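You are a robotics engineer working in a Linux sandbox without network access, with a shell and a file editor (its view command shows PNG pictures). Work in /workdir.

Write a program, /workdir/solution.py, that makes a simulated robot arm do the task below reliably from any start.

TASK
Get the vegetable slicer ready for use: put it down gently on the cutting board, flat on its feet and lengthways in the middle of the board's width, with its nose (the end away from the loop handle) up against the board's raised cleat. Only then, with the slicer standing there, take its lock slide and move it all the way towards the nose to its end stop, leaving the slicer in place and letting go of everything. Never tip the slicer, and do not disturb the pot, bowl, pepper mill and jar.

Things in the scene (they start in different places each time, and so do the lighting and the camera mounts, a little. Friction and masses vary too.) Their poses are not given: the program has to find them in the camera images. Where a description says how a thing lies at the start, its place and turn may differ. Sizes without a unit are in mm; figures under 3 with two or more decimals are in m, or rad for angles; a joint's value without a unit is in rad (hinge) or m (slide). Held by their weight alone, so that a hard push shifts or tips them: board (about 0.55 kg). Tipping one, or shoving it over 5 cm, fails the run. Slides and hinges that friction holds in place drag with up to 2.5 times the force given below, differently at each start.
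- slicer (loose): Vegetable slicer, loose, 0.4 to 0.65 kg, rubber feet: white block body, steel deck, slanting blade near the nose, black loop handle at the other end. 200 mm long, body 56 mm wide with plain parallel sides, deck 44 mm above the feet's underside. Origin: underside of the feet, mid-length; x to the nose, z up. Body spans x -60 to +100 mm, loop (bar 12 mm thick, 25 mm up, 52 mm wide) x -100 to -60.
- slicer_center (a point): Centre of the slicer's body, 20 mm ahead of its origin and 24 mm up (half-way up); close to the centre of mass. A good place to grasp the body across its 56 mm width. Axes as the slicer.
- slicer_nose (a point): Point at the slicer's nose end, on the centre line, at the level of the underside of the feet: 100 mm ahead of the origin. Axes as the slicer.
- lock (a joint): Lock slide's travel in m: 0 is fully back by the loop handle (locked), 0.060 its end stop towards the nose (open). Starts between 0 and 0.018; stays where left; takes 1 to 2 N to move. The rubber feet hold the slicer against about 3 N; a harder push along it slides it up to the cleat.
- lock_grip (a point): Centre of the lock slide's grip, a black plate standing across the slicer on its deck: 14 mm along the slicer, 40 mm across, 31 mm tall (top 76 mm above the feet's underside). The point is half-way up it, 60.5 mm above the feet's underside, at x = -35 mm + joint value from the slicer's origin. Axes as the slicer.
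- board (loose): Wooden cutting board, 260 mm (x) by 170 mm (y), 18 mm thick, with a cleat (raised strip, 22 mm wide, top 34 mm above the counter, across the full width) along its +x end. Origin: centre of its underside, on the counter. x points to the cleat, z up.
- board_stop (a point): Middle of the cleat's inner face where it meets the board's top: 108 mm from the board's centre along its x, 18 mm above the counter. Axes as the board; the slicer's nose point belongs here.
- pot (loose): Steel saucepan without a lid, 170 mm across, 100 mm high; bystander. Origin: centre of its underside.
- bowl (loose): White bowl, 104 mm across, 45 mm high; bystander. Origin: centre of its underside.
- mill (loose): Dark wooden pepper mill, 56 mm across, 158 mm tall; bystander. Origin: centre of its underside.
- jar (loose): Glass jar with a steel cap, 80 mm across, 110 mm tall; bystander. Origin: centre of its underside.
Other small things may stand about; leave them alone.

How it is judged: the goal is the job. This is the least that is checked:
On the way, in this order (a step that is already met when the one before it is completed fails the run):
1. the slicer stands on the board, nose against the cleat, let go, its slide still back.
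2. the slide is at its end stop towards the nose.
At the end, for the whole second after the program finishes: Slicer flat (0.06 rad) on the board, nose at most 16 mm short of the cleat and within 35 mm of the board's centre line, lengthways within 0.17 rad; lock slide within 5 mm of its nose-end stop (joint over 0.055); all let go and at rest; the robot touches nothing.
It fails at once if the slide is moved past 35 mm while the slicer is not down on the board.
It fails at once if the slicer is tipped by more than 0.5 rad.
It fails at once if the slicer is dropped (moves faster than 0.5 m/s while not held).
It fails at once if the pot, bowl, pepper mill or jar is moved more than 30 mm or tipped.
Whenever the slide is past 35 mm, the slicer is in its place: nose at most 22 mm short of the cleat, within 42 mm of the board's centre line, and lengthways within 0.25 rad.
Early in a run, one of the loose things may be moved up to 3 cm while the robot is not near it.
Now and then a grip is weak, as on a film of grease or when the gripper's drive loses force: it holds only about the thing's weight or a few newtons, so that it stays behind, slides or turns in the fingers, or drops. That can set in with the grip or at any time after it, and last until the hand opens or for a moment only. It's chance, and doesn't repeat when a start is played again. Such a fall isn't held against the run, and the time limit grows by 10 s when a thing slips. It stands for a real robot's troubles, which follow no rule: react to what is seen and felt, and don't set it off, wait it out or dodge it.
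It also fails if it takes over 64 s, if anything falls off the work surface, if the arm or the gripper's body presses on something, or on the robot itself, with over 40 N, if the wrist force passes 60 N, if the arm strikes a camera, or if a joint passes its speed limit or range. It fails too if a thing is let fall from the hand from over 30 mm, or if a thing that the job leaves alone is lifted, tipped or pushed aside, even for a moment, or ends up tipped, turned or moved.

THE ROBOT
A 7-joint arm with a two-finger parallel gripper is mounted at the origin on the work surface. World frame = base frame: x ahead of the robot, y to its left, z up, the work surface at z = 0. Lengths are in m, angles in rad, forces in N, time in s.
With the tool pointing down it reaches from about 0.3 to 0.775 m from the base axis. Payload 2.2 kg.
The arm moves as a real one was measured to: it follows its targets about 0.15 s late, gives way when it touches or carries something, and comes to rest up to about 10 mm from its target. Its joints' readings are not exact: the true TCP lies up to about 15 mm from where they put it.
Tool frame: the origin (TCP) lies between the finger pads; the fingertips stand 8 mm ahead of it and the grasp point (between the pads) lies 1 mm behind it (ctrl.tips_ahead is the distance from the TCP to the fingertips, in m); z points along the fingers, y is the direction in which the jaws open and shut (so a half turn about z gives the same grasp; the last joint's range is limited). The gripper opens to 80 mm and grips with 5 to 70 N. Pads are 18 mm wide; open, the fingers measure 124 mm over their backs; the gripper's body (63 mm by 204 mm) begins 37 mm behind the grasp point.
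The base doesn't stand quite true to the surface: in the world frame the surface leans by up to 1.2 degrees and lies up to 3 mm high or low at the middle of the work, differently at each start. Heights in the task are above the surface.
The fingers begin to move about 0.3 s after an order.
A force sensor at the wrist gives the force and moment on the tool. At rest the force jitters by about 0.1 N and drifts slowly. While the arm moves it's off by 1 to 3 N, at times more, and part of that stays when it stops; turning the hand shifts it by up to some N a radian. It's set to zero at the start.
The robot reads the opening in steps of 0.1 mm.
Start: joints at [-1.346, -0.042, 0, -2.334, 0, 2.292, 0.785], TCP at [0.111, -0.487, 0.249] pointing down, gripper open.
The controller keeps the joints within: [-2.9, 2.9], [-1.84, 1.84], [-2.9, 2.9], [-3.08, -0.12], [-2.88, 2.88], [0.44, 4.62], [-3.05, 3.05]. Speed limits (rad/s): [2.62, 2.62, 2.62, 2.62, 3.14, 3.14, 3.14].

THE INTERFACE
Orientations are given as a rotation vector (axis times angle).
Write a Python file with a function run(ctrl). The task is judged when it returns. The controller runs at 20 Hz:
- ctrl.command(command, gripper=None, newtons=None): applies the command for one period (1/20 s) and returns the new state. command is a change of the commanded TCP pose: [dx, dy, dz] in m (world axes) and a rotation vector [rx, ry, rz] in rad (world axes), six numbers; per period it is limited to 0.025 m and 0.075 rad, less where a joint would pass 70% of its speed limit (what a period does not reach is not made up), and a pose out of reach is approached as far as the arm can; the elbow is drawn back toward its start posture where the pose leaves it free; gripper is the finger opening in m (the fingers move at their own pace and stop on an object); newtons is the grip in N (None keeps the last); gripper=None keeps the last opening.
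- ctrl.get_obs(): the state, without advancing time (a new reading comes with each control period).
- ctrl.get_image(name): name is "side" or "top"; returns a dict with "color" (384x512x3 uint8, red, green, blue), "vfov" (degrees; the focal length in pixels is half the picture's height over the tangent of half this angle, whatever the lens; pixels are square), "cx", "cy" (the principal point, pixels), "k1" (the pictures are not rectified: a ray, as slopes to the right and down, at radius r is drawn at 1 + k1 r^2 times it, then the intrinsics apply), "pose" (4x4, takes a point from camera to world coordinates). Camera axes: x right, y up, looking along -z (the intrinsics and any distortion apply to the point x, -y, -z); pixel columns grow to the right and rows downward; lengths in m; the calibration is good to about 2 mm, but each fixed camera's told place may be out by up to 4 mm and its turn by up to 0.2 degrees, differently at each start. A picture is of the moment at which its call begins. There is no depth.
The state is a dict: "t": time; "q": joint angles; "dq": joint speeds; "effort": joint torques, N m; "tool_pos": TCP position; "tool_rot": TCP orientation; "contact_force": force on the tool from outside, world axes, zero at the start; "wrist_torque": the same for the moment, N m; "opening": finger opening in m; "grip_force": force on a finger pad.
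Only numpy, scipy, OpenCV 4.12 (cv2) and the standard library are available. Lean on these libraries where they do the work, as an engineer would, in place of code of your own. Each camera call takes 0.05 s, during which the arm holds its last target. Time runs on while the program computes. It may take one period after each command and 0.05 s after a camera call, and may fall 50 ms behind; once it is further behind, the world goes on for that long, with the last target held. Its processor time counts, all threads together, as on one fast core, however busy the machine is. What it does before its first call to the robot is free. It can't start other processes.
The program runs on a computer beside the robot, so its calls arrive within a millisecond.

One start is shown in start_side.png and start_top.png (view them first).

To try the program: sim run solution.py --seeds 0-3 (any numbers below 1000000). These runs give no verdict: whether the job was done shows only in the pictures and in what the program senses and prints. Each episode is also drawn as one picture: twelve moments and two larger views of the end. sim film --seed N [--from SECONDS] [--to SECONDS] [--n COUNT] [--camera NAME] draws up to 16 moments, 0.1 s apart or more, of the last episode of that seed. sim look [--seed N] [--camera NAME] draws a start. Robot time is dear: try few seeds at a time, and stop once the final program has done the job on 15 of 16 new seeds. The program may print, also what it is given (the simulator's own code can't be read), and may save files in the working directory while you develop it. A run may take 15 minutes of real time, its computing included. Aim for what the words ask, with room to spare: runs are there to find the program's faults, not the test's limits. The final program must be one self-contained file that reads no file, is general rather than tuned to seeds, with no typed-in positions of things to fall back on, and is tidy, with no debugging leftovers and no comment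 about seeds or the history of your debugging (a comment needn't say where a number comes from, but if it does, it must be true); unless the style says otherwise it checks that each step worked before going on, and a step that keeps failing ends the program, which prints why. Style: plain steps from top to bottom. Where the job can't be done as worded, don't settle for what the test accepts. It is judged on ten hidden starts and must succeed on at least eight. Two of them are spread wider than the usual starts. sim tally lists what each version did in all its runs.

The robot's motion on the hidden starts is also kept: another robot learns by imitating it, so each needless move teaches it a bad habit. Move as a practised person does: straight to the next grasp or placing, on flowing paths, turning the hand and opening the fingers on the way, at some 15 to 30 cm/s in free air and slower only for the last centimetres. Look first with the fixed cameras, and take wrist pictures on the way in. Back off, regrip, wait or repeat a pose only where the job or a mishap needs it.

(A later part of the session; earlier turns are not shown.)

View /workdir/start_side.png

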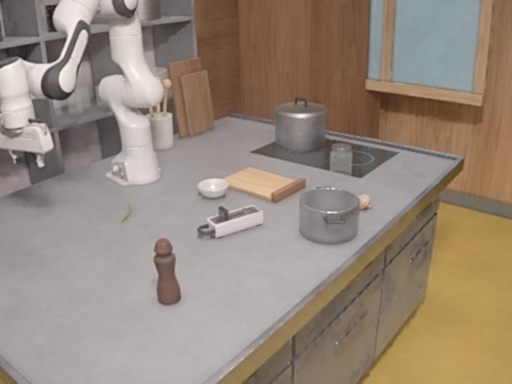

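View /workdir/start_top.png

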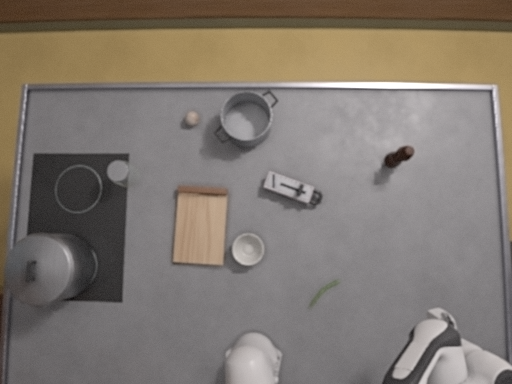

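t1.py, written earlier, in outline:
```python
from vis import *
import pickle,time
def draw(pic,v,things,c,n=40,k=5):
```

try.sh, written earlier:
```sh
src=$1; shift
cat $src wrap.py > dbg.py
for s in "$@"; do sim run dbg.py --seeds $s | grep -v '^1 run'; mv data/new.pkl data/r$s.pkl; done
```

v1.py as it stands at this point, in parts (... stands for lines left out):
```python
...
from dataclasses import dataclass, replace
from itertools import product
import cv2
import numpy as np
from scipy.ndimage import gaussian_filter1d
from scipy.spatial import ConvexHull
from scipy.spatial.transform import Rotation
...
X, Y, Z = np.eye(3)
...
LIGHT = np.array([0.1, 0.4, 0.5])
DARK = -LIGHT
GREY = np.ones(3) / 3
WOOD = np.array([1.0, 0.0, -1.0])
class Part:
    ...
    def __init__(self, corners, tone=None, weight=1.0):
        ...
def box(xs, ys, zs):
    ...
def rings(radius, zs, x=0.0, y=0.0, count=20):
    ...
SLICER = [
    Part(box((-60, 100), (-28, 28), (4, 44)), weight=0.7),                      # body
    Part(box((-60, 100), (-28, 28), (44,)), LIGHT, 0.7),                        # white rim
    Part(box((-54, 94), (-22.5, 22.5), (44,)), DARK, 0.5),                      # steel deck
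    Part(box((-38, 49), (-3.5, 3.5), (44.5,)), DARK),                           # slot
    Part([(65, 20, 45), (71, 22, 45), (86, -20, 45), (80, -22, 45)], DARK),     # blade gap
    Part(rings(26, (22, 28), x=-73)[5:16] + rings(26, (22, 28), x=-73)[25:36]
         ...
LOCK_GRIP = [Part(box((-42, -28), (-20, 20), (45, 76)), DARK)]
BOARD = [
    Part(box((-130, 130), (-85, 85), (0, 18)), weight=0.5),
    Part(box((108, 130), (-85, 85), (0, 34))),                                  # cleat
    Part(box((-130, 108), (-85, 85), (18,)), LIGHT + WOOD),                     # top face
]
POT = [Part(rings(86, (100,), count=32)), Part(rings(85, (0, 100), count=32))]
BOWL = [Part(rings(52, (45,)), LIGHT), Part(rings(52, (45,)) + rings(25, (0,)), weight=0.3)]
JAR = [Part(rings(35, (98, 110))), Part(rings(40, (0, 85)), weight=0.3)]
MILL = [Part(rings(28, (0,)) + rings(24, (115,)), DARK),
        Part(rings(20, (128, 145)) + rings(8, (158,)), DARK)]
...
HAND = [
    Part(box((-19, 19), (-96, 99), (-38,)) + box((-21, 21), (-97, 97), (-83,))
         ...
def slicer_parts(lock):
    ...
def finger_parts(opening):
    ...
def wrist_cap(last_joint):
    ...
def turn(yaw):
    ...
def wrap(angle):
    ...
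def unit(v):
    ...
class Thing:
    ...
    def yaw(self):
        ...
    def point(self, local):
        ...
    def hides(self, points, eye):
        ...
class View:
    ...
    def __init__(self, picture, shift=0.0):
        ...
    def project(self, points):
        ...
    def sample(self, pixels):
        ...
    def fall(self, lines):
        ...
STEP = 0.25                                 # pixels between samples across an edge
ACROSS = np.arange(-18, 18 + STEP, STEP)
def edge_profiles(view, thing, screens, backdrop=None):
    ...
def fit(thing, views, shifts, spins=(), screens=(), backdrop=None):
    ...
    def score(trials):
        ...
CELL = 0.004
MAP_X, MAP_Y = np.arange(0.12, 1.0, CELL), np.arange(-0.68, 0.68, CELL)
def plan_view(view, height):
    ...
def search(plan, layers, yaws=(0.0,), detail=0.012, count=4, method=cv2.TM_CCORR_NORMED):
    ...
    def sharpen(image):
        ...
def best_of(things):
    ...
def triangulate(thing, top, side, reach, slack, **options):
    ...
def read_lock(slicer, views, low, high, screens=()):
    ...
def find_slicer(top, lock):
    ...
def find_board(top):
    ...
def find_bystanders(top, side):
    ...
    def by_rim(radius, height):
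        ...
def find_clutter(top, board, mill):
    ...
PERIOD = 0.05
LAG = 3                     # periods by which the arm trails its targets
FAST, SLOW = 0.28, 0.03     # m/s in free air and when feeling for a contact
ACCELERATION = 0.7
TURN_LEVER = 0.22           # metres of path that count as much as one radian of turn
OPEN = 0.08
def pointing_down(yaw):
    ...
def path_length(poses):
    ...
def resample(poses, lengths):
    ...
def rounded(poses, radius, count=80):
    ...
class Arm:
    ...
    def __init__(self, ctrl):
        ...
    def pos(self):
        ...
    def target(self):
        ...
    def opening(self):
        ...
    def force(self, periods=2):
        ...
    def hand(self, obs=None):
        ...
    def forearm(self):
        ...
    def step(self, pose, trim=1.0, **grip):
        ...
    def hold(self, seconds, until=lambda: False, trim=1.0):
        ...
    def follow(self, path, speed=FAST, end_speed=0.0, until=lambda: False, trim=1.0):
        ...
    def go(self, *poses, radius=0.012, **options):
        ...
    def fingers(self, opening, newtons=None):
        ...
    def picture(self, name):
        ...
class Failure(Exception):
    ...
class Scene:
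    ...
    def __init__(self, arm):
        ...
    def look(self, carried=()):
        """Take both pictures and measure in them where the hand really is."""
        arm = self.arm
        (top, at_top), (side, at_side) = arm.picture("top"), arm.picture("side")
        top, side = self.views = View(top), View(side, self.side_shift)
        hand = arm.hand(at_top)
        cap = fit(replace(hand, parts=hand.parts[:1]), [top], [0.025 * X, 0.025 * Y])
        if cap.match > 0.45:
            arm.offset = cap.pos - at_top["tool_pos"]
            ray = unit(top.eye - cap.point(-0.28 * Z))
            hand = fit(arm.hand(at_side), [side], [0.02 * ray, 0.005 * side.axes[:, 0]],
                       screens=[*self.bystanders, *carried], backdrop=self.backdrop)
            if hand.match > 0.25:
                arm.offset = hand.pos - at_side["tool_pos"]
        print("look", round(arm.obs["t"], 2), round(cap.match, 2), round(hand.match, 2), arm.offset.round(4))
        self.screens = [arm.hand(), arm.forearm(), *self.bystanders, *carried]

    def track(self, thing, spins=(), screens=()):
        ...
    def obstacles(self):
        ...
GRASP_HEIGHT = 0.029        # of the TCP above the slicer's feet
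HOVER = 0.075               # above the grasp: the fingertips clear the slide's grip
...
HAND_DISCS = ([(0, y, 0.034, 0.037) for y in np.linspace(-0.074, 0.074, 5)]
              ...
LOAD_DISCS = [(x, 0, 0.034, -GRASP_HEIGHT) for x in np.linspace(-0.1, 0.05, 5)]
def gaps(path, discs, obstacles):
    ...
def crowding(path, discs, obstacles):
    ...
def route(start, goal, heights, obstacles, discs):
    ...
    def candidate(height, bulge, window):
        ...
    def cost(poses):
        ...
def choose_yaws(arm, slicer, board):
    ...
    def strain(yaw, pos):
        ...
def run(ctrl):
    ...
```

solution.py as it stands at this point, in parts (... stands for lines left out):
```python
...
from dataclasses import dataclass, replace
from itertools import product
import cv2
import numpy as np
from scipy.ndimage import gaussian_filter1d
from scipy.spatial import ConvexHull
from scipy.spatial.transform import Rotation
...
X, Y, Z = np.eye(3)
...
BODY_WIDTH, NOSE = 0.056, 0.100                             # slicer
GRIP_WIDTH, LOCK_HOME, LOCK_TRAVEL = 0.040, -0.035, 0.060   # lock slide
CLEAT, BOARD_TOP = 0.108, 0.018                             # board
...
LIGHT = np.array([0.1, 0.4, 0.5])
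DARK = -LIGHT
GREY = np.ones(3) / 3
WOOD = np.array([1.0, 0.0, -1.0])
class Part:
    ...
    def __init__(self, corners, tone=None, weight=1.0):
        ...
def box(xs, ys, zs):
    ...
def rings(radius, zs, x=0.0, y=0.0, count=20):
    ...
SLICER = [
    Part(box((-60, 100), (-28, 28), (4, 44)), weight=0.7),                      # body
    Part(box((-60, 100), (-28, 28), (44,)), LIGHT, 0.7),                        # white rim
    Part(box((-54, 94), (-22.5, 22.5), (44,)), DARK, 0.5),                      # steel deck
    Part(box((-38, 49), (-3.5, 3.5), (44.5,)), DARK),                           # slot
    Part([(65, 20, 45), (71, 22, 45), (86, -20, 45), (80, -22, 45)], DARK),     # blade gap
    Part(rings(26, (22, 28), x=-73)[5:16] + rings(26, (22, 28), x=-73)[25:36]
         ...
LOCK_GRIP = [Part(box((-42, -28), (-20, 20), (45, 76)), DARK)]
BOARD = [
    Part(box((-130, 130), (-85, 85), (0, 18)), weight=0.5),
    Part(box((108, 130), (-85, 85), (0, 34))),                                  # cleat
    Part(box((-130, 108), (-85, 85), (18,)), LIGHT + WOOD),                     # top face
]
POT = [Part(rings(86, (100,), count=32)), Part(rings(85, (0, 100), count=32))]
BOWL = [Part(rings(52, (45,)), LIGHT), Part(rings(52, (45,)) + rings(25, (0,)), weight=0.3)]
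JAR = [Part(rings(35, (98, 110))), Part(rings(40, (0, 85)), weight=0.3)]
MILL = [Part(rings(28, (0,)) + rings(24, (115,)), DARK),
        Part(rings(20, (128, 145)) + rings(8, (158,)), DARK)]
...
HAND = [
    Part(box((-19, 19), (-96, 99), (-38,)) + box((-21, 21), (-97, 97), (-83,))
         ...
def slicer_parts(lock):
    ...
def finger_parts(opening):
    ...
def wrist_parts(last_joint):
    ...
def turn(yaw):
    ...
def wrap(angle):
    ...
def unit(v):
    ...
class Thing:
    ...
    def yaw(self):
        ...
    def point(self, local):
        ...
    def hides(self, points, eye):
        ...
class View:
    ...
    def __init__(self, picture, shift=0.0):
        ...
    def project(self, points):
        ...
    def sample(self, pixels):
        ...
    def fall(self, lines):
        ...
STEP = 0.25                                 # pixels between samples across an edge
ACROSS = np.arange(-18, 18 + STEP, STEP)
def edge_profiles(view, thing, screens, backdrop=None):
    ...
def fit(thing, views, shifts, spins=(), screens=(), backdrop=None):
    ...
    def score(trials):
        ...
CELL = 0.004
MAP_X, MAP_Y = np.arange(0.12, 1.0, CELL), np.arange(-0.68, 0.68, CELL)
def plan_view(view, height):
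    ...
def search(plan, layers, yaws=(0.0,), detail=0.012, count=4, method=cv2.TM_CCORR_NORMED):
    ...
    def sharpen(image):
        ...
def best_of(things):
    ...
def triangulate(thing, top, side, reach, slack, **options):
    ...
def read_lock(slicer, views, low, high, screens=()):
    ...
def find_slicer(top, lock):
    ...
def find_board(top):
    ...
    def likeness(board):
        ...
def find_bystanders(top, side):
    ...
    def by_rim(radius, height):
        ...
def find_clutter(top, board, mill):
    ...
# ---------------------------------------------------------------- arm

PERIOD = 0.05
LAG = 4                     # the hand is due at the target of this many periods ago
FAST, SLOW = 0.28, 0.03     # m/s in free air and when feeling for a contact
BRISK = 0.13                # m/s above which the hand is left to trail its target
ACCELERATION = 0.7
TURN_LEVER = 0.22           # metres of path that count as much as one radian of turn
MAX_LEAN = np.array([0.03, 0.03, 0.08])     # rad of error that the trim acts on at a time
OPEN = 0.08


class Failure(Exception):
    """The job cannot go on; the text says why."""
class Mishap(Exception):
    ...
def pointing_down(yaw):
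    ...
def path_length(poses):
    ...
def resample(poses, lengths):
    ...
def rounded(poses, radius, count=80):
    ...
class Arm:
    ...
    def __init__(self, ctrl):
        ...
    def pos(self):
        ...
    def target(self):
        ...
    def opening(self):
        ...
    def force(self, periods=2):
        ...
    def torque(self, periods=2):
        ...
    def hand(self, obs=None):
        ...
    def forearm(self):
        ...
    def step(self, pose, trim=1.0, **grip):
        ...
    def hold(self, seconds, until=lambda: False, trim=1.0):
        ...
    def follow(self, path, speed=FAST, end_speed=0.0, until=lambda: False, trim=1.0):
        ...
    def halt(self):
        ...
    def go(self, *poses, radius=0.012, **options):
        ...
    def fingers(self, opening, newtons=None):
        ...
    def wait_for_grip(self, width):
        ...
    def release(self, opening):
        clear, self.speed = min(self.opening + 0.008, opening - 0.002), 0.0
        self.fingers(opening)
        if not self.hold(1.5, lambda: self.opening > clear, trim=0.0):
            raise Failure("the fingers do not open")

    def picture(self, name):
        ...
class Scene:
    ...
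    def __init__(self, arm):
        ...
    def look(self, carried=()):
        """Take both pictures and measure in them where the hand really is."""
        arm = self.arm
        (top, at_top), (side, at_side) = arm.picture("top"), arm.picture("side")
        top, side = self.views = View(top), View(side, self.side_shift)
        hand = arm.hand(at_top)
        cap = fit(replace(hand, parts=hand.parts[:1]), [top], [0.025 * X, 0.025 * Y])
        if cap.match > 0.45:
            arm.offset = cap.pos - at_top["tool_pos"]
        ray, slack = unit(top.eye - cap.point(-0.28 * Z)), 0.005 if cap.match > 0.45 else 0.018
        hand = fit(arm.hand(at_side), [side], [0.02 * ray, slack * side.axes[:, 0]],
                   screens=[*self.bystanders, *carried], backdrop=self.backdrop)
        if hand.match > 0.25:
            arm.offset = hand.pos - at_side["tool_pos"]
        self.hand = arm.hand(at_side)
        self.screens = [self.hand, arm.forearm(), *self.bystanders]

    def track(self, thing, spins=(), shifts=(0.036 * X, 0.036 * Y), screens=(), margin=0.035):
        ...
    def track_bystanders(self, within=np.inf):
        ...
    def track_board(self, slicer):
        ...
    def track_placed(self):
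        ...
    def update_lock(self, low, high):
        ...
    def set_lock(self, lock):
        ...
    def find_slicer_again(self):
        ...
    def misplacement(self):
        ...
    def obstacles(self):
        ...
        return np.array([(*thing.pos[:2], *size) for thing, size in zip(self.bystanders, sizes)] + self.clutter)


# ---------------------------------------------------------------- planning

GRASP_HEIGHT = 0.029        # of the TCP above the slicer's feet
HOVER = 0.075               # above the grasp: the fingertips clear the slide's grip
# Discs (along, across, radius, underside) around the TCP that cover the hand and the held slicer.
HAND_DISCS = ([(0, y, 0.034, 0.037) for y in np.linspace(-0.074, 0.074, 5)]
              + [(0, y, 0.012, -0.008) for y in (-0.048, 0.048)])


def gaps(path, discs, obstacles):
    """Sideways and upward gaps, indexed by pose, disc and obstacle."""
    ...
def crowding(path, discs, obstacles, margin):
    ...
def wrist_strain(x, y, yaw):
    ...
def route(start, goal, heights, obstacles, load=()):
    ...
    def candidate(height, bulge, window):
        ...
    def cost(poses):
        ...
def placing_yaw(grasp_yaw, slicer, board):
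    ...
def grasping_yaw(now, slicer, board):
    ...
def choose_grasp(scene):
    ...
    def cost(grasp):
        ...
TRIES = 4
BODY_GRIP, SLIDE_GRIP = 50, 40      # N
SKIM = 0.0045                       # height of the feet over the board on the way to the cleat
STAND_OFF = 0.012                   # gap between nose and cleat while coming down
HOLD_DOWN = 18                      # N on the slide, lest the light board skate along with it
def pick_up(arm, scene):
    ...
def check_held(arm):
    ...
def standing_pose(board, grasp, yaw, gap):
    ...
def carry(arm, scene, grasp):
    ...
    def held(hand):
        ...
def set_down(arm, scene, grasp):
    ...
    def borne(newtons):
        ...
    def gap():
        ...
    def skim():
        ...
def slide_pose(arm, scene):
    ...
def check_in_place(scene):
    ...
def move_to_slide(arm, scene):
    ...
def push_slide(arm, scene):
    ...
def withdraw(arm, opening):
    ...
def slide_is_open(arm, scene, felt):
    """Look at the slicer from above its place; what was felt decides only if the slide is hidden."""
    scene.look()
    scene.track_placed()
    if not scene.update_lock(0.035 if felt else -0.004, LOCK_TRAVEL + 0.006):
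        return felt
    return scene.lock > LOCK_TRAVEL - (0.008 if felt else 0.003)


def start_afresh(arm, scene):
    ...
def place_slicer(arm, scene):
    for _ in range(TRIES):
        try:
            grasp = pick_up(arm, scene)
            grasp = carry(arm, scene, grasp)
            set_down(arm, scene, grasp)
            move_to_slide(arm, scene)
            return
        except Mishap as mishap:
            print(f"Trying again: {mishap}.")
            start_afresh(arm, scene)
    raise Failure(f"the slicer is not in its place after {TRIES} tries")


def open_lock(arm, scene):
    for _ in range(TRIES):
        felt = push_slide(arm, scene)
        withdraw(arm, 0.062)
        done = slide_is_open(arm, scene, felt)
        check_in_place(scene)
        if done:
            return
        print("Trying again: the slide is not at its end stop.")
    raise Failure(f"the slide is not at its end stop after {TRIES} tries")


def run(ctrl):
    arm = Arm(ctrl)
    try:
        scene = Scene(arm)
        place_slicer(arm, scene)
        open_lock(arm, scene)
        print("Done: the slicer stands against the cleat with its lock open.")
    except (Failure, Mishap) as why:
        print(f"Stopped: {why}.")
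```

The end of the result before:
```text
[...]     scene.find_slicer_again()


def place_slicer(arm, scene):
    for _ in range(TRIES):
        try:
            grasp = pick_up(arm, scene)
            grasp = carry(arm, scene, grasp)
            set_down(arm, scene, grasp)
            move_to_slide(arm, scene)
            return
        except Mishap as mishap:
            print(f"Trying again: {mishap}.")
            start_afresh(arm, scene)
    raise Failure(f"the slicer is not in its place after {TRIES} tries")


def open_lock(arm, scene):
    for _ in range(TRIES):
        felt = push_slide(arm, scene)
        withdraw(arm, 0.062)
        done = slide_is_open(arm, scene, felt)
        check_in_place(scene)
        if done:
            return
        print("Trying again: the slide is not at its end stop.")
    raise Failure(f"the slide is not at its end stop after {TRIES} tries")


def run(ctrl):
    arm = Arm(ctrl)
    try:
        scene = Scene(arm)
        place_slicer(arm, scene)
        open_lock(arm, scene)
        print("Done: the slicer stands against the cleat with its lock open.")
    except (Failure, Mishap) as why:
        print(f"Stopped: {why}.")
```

```bash
cd /workdir; python3 - <<'E'
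m=open('mot.py').read()
m=m.replace("that cover the hand and the held slicer.","that cover the hand's body and open fingers.")
m=m.replace('''    for _ in range(TRIES):
        felt = push_slide''','''    for attempt in range(TRIES):
        felt = push_slide''').replace("        if done:\n","        if done and (felt or attempt > 0):\n").replace("Trying again: the slide is not at its end stop.","Trying again: the slide is not surely at its end stop.")
m=m.replace('"""Look at the slicer from above its place; what was felt decides only if the slide is hidden."""','"""Check the slide in the pictures; where it is hidden, what was felt decides."""')
m=m.replace('''        print("Done: the slicer stands against the cleat with its lock open.")
    except (Failure, Mishap) as why:
        print(f"Stopped: {why}.")
''','''    except (Failure, Mishap) as why:
        print(f"Stopped: {why}.")
        return
    gap, off_centre, _ = scene.misplacement()
    print(f"Done: nose {1000 * gap:.0f} mm from the cleat and {1000 * off_centre:.0f} mm from the centre line, "
          f"slide at {1000 * scene.lock:.0f} mm.")
''')
m=m.replace('''        ray, slack = unit(top.eye - cap.point(-0.28 * Z)), 0.005 if cap.match > 0.45 else 0.018
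''','''        ray = unit(top.eye - cap.point(-0.28 * Z))
        slack = 0.005 if cap.match > 0.45 else 0.018
''').replace('''        clear, self.speed = min(self.opening + 0.008, opening - 0.002), 0.0
''','''        """Open the fingers and wait until they are clear of what they held."""
        clear = min(self.opening + 0.008, opening - 0.002)
''')
open('mot.py','w').write(m)
w=open('wrap.py').read()
w+='''    v0 = [View(p[2]) for p in w.pics[:2]]
    print('EVAL bystanders moved', [round(1e3 * np.linalg.norm((fit(t, [top], [.04 * X, .04 * Y]).pos - fit(t, v0[:1], [.01 * X, .01 * Y]).pos)[:2])) for t in find_bystanders(*v0)])
'''
open('wrap.py','w').write(w)
E
cat vis.py mot.py > v2.py; echo "[]" > arg.txt; bash try.sh v2.py 22 100 101 102 | grep -v 'track 2'
```

```text
seed 22: ran (18.02 s, 0.92 s of it while the program computed)
  peaks (forces smoothed over 0.04 s; joint_speed as a share of its limit): {'wrist_N': 21.8, 'joint_speed': 0.34}
  printed:
    look 2.89 0.76 0.38 [-5.4  1.1 -0.3]
      track 7 0.45 0.47 511 [-1.5 -0.5  0. ] [ 0.    0.   -0.02]
    look 4.07 0.76 0.33 [-6.7  1.2 -0.6]
      track 3 0.52 0.52 746 [0.  0.5 0. ] [ 0.  0. -0.]
      grasp [41.5  2.9 28.2] 11.2
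    look 7.82 0.73 0.46 [-5.  -1.1  1.1]
      track 7 0.37 0.37 226 [1.5 0.4 1.2] [ 0. -0. -0.]
      track 3 0.42 0.42 372 [1.7 0.9 0. ] [ 0.  0. -0.]
      skim -2.6 3.5 [-1.  -1.1  0.5]
      down -4.1 1.9
    look 10.93 0.73 0.47 [-5.4 -1.3  1.1]
      track 7 0.27 0.31 331 [1.9 0.5 2.4] [0. 0. 0.]
      track 3 0.39 0.4 433 [-1.5 -0.4 -0.4] [0. 0. 0.]
      place -1.0 0.6 0.0
      slide True 49.9 48.8 [-5.5 -1.  19.5] 3.1 39.8
    look 14.54 0.72 0.43 [-5.3 -1.3  0.8]
      track 7 0.36 0.36 344 [0. 0. 0.] [0. 0. 0.]
      track 3 0.48 0.48 297 [0.5 0.1 1.1] [0. 0. 0.]
      lock 61.2 0.49 39
      place -1.0 0.6 0.0
    Done: nose -1 mm from the cleat and 1 mm from the centre line, slide at 60 mm.
    EVAL t 14.6 gap -1.2 lat 5.2 yaw -0.007 lock 57.5 (0.48 0.37) board moved [ 2.5 -0.3] -0.000
    EVAL bystanders moved [0, 1, 1, 4]
seed 22 drawn, picture: /workdir/pics/film_47_22.png
seed 100: ran (22.22 s, 0.82 s of it while the program computed)
  peaks (forces smoothed over 0.04 s; joint_speed as a share of its limit): {'wrist_N': 19.72, 'joint_speed': 0.29}
  printed:
    look 5.87 0.72 0.55 [-2.1 -5.4 -2.4]
      track 7 0.33 0.36 361 [ 1.1 -2.   0. ] [ 0.    0.   -0.07]
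    look 6.92 0.72 0.54 [-2.7 -5.6 -3.5]
      track 3 0.14 0.46 801 [-18.9   9.    0. ] [0. 0. 0.]
      grasp [18.5  4.  28.6] 4.8
    look 11.78 0.74 0.38 [-0.4 -0.8 -4.6]
      track 7 0.29 0.4 343 [-2.8 -0.9  3.2] [ 0.   -0.01 -0.  ]
      track 3 0.4 0.41 458 [-0.9 -1.5  0. ] [ 0.  0. -0.]
      skim -3.7 3.8 [-1.7 -0.4  0.3]
      down -4.9 -1.1
    look 14.91 0.74 0.44 [-0.7 -2.1 -3.9]
      track 7 0.38 0.39 506 [-1.4 -0.5  1.5] [0. 0. 0.]
      track 3 0.4 0.43 482 [-2.4 -0.8 -1.5] [0. 0. 0.]
      place 0.7 3.7 0.0
      slide True 56.4 55.2 [-3.9 -1.8 20. ] 1.2 39.8
    look 18.81 0.73 0.44 [-1.1 -2.7 -3.6]
      track 7 0.36 0.37 469 [0.  0.  2.1] [0. 0. 0.]
      track 3 0.4 0.41 428 [-2.4 -0.8 -1.5] [0. 0. 0.]
      lock 62.8 0.35 46
      place 0.7 3.7 0.0
    Done: nose 1 mm from the cleat and 4 mm from the centre line, slide at 60 mm.
    EVAL t 18.9 gap 0.9 lat 0.7 yaw 0.005 lock 61.3 (0.52 0.41) board moved [-10.9  12.9] -0.000
    EVAL bystanders moved [1, 0, 5, 0]
seed 100 drawn, picture: /workdir/pics/film_48_100.png
seed 101: ran (20.13 s, 0.98 s of it while the program computed)
  peaks (forces smoothed over 0.04 s; joint_speed as a share of its limit): {'wrist_N': 21.02, 'joint_speed': 0.34}
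  printed:
    look 4.21 0.76 0.43 [ 0.2 -0.  -8.6]
      track 7 0.07 0.29 351 [-23.4 -13.5   0. ] [0. 0. 0.]
    look 5.38 0.75 0.48 [-0.3  0.7 -8.3]
      track 3 0.52 0.51 586 [0.  1.2 0. ] [0. 0. 0.]
      grasp [19.6 -2.2 28.6] 5.6
    look 8.63 0.77 0.54 [ -1.6   0.2 -11.1]
      track 7 0.3 0.35 208 [-5.6  0.4  2. ] [ 0.    0.04 -0.  ]
      track 3 0.38 0.38 234 [ 0. -1.  0.] [0. 0. 0.]
      early 6.3
      level 4.2 -5.9 5.8
      down -9.1 4.9
    look 12.73 0.76 0.57 [ -1.7  -0.3 -10.4]
      track 7 0.27 0.36 318 [-2.5  0.3  3. ] [0. 0. 0.]
      track 3 0.4 0.39 247 [-1.   0.1  0. ] [0. 0. 0.]
      place 2.5 0.1 0.0
      slide True 55.9 54.4 [-5.4 -0.6 19. ] 2.6 39.8
    look 16.59 0.76 0.54 [ -1.3   0.5 -11.4]
      track 7 0.37 0.38 290 [ 0.6 -0.1  1.7] [0. 0. 0.]
      track 3 0.4 0.4 188 [ 3.7 -0.4  0. ] [0. 0. 0.]
      lock 62.1 0.57 42
      place 2.5 0.1 0.0
    Done: nose 3 mm from the cleat and 0 mm from the centre line, slide at 60 mm.
    EVAL t 16.6 gap -0.1 lat 2.4 yaw 0.004 lock 65.4 (0.53 0.37) board moved [6.9 1. ] -0.004
    EVAL bystanders moved [1, 0, 4, 1]
seed 101 drawn, picture: /workdir/pics/film_49_101.png
seed 102: ran (22.2 s, 0.9 s of it while the program computed)
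  peaks (forces smoothed over 0.04 s; joint_speed as a share of its limit): {'wrist_N': 20.24, 'joint_speed': 0.27}
  printed:
    look 5.59 0.74 0.5 [ 1.6  1.3 -5.8]
      track 7 0.05 0.27 456 [-19.7  -7.    0. ] [ 0.    0.   -0.03]
    look 6.75 0.7 0.56 [ 0.9  0.7 -5.4]
      track 3 0.48 0.48 794 [0.9 0.  0. ] [0. 0. 0.]
      grasp [17.4  0.9 28.8] 3.8
    look 11.5 0.67 0.35 [ 5.   4.  -7.4]
      track 7 0.19 0.36 313 [-2.  -0.1  6.9] [-0.    0.01 -0.  ]
      track 3 0.33 0.34 458 [0.9 0.5 0. ] [0.   0.   0.02]
      skim -4.6 3.6 [-1.2 -0.2 -0.9]
      down -5.6 -2.5
    look 14.78 0.66 0.37 [ 5.2  4.9 -5.9]
      track 7 0.33 0.38 487 [-2.5 -0.1  2.3] [0. 0. 0.]
      track 3 0.35 0.36 489 [-4.6 -0.2 -2.6] [0. 0. 0.]
      place 1.0 1.4 0.0
      slide True 57.6 56.2 [-6.   0.7 19.9] 3.5 39.8
    look 18.64 0.68 0.31 [ 6.9  4.  -6.1]
      track 7 0.31 0.33 406 [4.  0.2 0.4] [0. 0. 0.]
      track 3 0.34 0.34 444 [ 0.4  0.  -0.4] [0. 0. 0.]
      lock 61.5 0.4 52
      place 1.0 1.4 0.0
    Done: nose 1 mm from the cleat and 1 mm from the centre line, slide at 60 mm.
    EVAL t 18.7 gap 3.1 lat -0.7 yaw -0.010 lock 60.1 (0.38 0.34) board moved [6.2 0.3] 0.012
    EVAL bystanders moved [1, 3, 1, 9]
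seed 102 drawn, picture: /workdir/pics/film_50_102.png
```

```bash
cd /workdir; cat > df.py <<'E'
from t1 import *
from v2 import Rotation
import sys
A=[]
for s in sys.argv[1:]:
  log,pics,pt,ps=pickle.load(open(f'data/e{s}.pkl','rb'))
  for a,b in((pics[0][2],pt),(pics[1][2],ps)):
    A.append(np.clip(128+2*(a['color'].astype(int)-b['color']),0,255).astype(np.uint8))
  y=np.unwrap([np.arctan2(*Rotation.from_rotvec(o['tool_rot']).as_matrix()[1::-1,0]) for _,_,o,_ in log])
  print(s,y[::20].round(1),'q7',np.array([o['q'][6] for _,_,o,_ in log])[::20].round(1))
sheet(A,4,'a')
E
python3 df.py 22 100 101 102
```

View /workdir/pics/a.png

```text
22 [-1.3 -1.6 -2.1 -2.2 -2.2 -1.5 -0.5  0.3  0.3  0.3  0.3  0.3  0.3  0.3] q7 [0.8 1.4 2.4 2.7 2.7 2.1 1.4 0.8 0.9 0.8 0.8 0.7 0.7 0.7]
100 [-1.3 -0.6  0.4  1.5  2.6  3.6  4.   3.9  2.9  1.9  0.8  0.3  0.3  0.3  0.3  0.3  0.3  0.3] q7 [ 0.8  0.3 -0.5 -1.1 -1.8 -2.6 -2.8 -2.8 -2.  -1.1 -0.2 -0.1 -0.1 -0.  -0.  -0.   0.   0.1]
101 [-1.3 -0.7  0.2  1.1  1.7  1.7  1.5  0.5 -0.1 -0.1 -0.1 -0.1 -0.1 -0.1 -0.1 -0.1] q7 [ 0.8  0.4 -0.1 -0.5 -0.9 -0.9 -0.5  0.5  1.2  1.2  1.2  1.2  1.2  1.2  1.2  1.2]
102 [-1.3 -0.7  0.2  1.   2.   2.8  2.8  2.7  2.   1.2  0.5  0.   0.1  0.1  0.   0.1  0.1  0.1] q7 [ 0.8  0.4 -0.  -0.4 -0.8 -1.3 -1.3 -1.3 -1.  -0.6 -0.2  0.1  0.1  0.1  0.1  0.1  0.2  0.2]
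```

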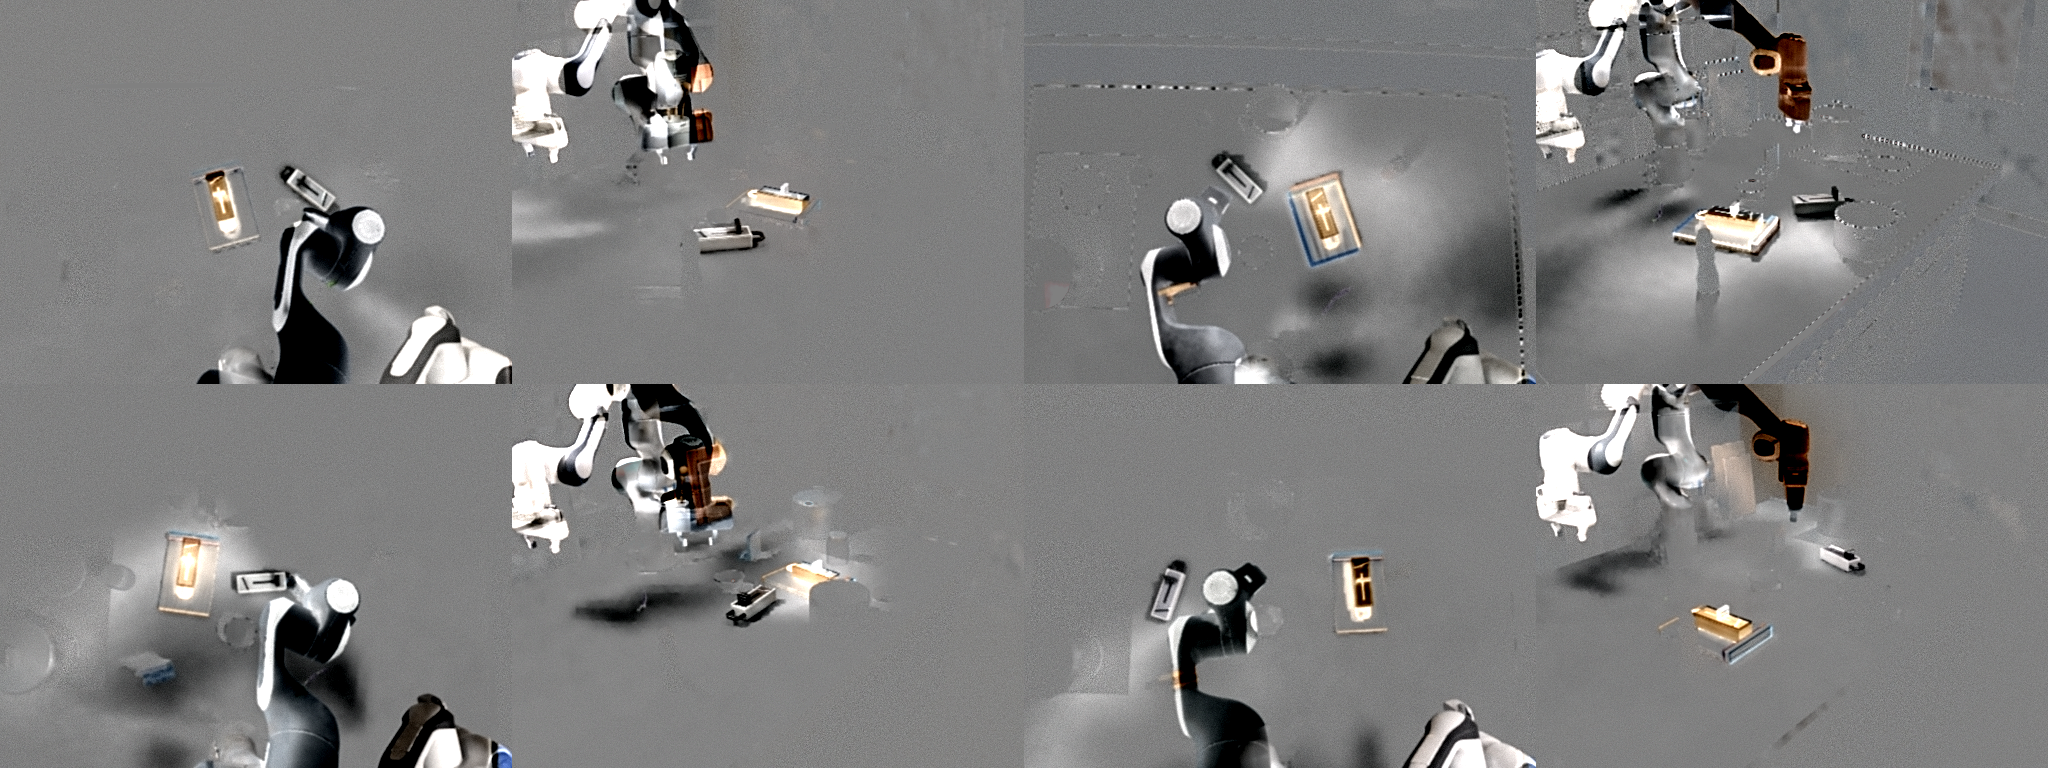

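```bash
cd /workdir; sed -i 's/^TURN_LEVER = 0.22 /TURN_LEVER = 0.20 /' mot.py; cat vis.py mot.py > v2.py; grep -v '#DBG' v2.py > solution.py; sed -n '1,/^# -* arm/p' solution.py | head -120; grep -n 'print' solution.py; sim run solution.py --seeds 200-207
```

```text
"""Stand the vegetable slicer on the cutting board against the cleat, then open its lock slide."""
from dataclasses import dataclass, replace
from itertools import product

import cv2
import numpy as np
from scipy.ndimage import gaussian_filter1d
from scipy.spatial import ConvexHull
from scipy.spatial.transform import Rotation

cv2.setNumThreads(1)
X, Y, Z = np.eye(3)

# ---------------------------------------------------------------- shapes

BODY_WIDTH, NOSE = 0.056, 0.100                             # slicer
GRIP_WIDTH, LOCK_HOME, LOCK_TRAVEL = 0.040, -0.035, 0.060   # lock slide
CLEAT, BOARD_TOP = 0.108, 0.018                             # board

# Weights on log(red, green, blue) that tell a part from what surrounds it.
LIGHT = np.array([0.1, 0.4, 0.5])
DARK = -LIGHT
GREY = np.ones(3) / 3
WOOD = np.array([1.0, 0.0, -1.0])


class Part:
    """A convex piece of a thing, given in mm. A tone of None means either contrast."""

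    def __init__(self, corners, tone=None, weight=1.0):
        self.corners = np.array(corners, float) / 1000
        self.tone, self.weight = tone, weight
        solid = np.linalg.matrix_rank(self.corners - self.corners[0]) == 3
        self.faces = ConvexHull(self.corners).equations if solid else None


def box(xs, ys, zs):
    return list(product(xs, ys, zs))


def rings(radius, zs, x=0.0, y=0.0, count=20):
    turns = np.linspace(0, 2 * np.pi, count, endpoint=False)
    return [(x + radius * np.cos(a), y + radius * np.sin(a), z) for z in zs for a in turns]


SLICER = [
    Part(box((-60, 100), (-28, 28), (4, 44)), weight=0.7),                      # body
    Part(box((-60, 100), (-28, 28), (44,)), LIGHT, 0.7),                        # white rim
    Part(box((-54, 94), (-22.5, 22.5), (44,)), DARK, 0.5),                      # steel deck
    Part(box((-38, 49), (-3.5, 3.5), (44.5,)), DARK),                           # slot
    Part([(65, 20, 45), (71, 22, 45), (86, -20, 45), (80, -22, 45)], DARK),     # blade gap
    Part(rings(26, (22, 28), x=-73)[5:16] + rings(26, (22, 28), x=-73)[25:36]
         + box((-59,), (-26, 26), (22, 28)), DARK, 0.7),                        # loop
]
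LOCK_GRIP = [Part(box((-42, -28), (-20, 20), (45, 76)), DARK)]
BOARD = [
    Part(box((-130, 130), (-85, 85), (0, 18)), weight=0.5),
    Part(box((108, 130), (-85, 85), (0, 34))),                                  # cleat
    Part(box((-130, 108), (-85, 85), (18,)), LIGHT + WOOD),                     # top face
]
POT = [Part(rings(86, (100,), count=32)), Part(rings(85, (0, 100), count=32))]
BOWL = [Part(rings(52, (45,)), LIGHT), Part(rings(52, (45,)) + rings(25, (0,)), weight=0.3)]
JAR = [Part(rings(35, (98, 110))), Part(rings(40, (0, 85)), weight=0.3)]
MILL = [Part(rings(28, (0,)) + rings(24, (115,)), DARK),
        Part(rings(20, (128, 145)) + rings(8, (158,)), DARK)]
# The gripper in the tool frame: body, flange and the grip block beside the flange.
HAND = [
    Part(box((-19, 19), (-96, 99), (-38,)) + box((-21, 21), (-97, 97), (-83,))
         + box((-21, 21), (-90, 90), (-104,))),
    Part(rings(45, (-110, -163), count=12), weight=0.5),
    Part(box((-27, 27), (40, 87), (-111, -131)), weight=0.7),
]


def slicer_parts(lock):
    return SLICER + [Part(LOCK_GRIP[0].corners * 1000 + 1000 * lock * X, DARK, 1.5)]


def finger_parts(opening):
    parts = []
    for sign in (1, -1):
        at = sign * (500 * opening + np.array([0, 5, 14, 12, 25]))
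        parts += [Part(box((-9, 9), at[:2], (-9, 8)), DARK, 2.0),
                  Part(box((-9, 9), at[1:3], (7,)) + box((-11, 11), at[3:], (-39,)), weight=0.7)]
    return parts


def wrist_parts(last_joint):
    """The wrist's sloping dark cap and the dark oval ring on its side, in the tool frame."""
    cap = np.array(rings(32, (-280,), x=2.5))
    cap[:, 2] += 0.22 * (cap[:, 0] - 2.5)
    circle = np.array(rings(1, (0,), count=16))[:, [0, 2, 1]]
    oval = np.sign(circle) * np.abs(circle) ** 0.8
    outlines = (cap, oval * [52, 0, 40] + [-75, 43, -211], oval * [36, 0, 23] + [-74, 56, -210])
    return [Part(outline @ turn(np.pi / 4 - last_joint).T, tone)
            for outline, tone in zip(outlines, (DARK, DARK, LIGHT))]


def turn(yaw):
    return Rotation.from_rotvec(yaw * Z).as_matrix()


def wrap(angle):
    return (angle + np.pi) % (2 * np.pi) - np.pi


def unit(v):
    return v / np.linalg.norm(v, axis=-1, keepdims=True)


@dataclass
class Thing:
    parts: list
    pos: np.ndarray
    rot: np.ndarray
    match: float = 0.0      # mean edge response along the outline in its last fit
    seen: float = 0.0       # weighted pixels of outline that fit could see

    @property
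    def yaw(self):
875:            print(f"Trying again: {mishap}.")
888:        print("Trying again: the slide is not surely at its end stop.")
899:        print(f"Stopped: {why}.")
902:    print(f"Done: nose {1000 * gap:.0f} mm from the cleat and {1000 * off_centre:.0f} mm from the centre line, "
seed 200: ran (17.02 s, 0.57 s of it while the program computed)
  peaks (forces smoothed over 0.04 s; joint_speed as a share of its limit): {'wrist_N': 21.62, 'joint_speed': 0.41}
  printed:
    Done: nose -1 mm from the cleat and 1 mm from the centre line, slide at 59 mm.
seed 201: ran (15.93 s, 0.63 s of it while the program computed)
  peaks (forces smoothed over 0.04 s; joint_speed as a share of its limit): {'wrist_N': 21.48, 'joint_speed': 0.23}
  printed:
    Done: nose 1 mm from the cleat and 0 mm from the centre line, slide at 60 mm.
seed 202: ran (24.62 s, 0.88 s of it while the program computed)
  peaks (forces smoothed over 0.04 s; joint_speed as a share of its limit): {'wrist_N': 10.64, 'joint_speed': 0.28}
  printed:
    Trying again: the hand met something on its way down to the slicer.
    Trying again: the hand met something on its way down to the slicer.
    Trying again: the hand met something on its way down to the slicer.
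    Trying again: the hand met something on its way down to the slicer.
    Stopped: the slicer is not in its place after 4 tries.
seed 203: ran (16.54 s, 0.69 s of it while the program computed)
  peaks (forces smoothed over 0.04 s; joint_speed as a share of its limit): {'wrist_N': 22.67, 'joint_speed': 0.4}
  printed:
    Done: nose -4 mm from the cleat and 1 mm from the centre line, slide at 60 mm.
seed 204: ran (16.43 s, 0.78 s of it while the program computed)
  peaks (forces smoothed over 0.04 s; joint_speed as a share of its limit): {'wrist_N': 21.88, 'joint_speed': 0.26}
  printed:
    Done: nose -1 mm from the cleat and 0 mm from the centre line, slide at 60 mm.
seed 205: ran (24.72 s, 1.02 s of it while the program computed)
  peaks (forces smoothed over 0.04 s; joint_speed as a share of its limit): {'wrist_N': 25.82, 'joint_speed': 0.26}
  printed:
    Trying again: the slicer is out of place: 11 mm short of the cleat, 0 mm off the centre line, turned 0.00 rad.
    Done: nose -5 mm from the cleat and 0 mm from the centre line, slide at 60 mm.
seed 206: ran (17.32 s, 0.57 s of it while the program computed)
  peaks (forces smoothed over 0.04 s; joint_speed as a share of its limit): {'wrist_N': 21.06, 'joint_speed': 0.38}
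  printed:
    Done: nose 1 mm from the cleat and 1 mm from the centre line, slide at 60 mm.
seed 207: ran (24.82 s, 0.82 s of it while the program computed)
  peaks (forces smoothed over 0.04 s; joint_speed as a share of its limit): {'wrist_N': 20.54, 'joint_speed': 0.24}
  printed:
    Trying again: the slicer slipped out of the fingers.
    Done: nose -1 mm from the cleat and 1 mm from the centre line, slide at 60 mm.
seed 200 drawn, picture: /workdir/pics/film_58_200.png
seed 201 drawn, picture: /workdir/pics/film_58_201.png
seed 202 drawn, picture: /workdir/pics/film_58_202.png
seed 203 drawn, picture: /workdir/pics/film_58_203.png
seed 204 drawn, picture: /workdir/pics/film_58_204.png
seed 205 drawn, picture: /workdir/pics/film_58_205.png
seed 206 drawn, picture: /workdir/pics/film_58_206.png
seed 207 drawn, picture: /workdir/pics/film_58_207.png
8 run
```

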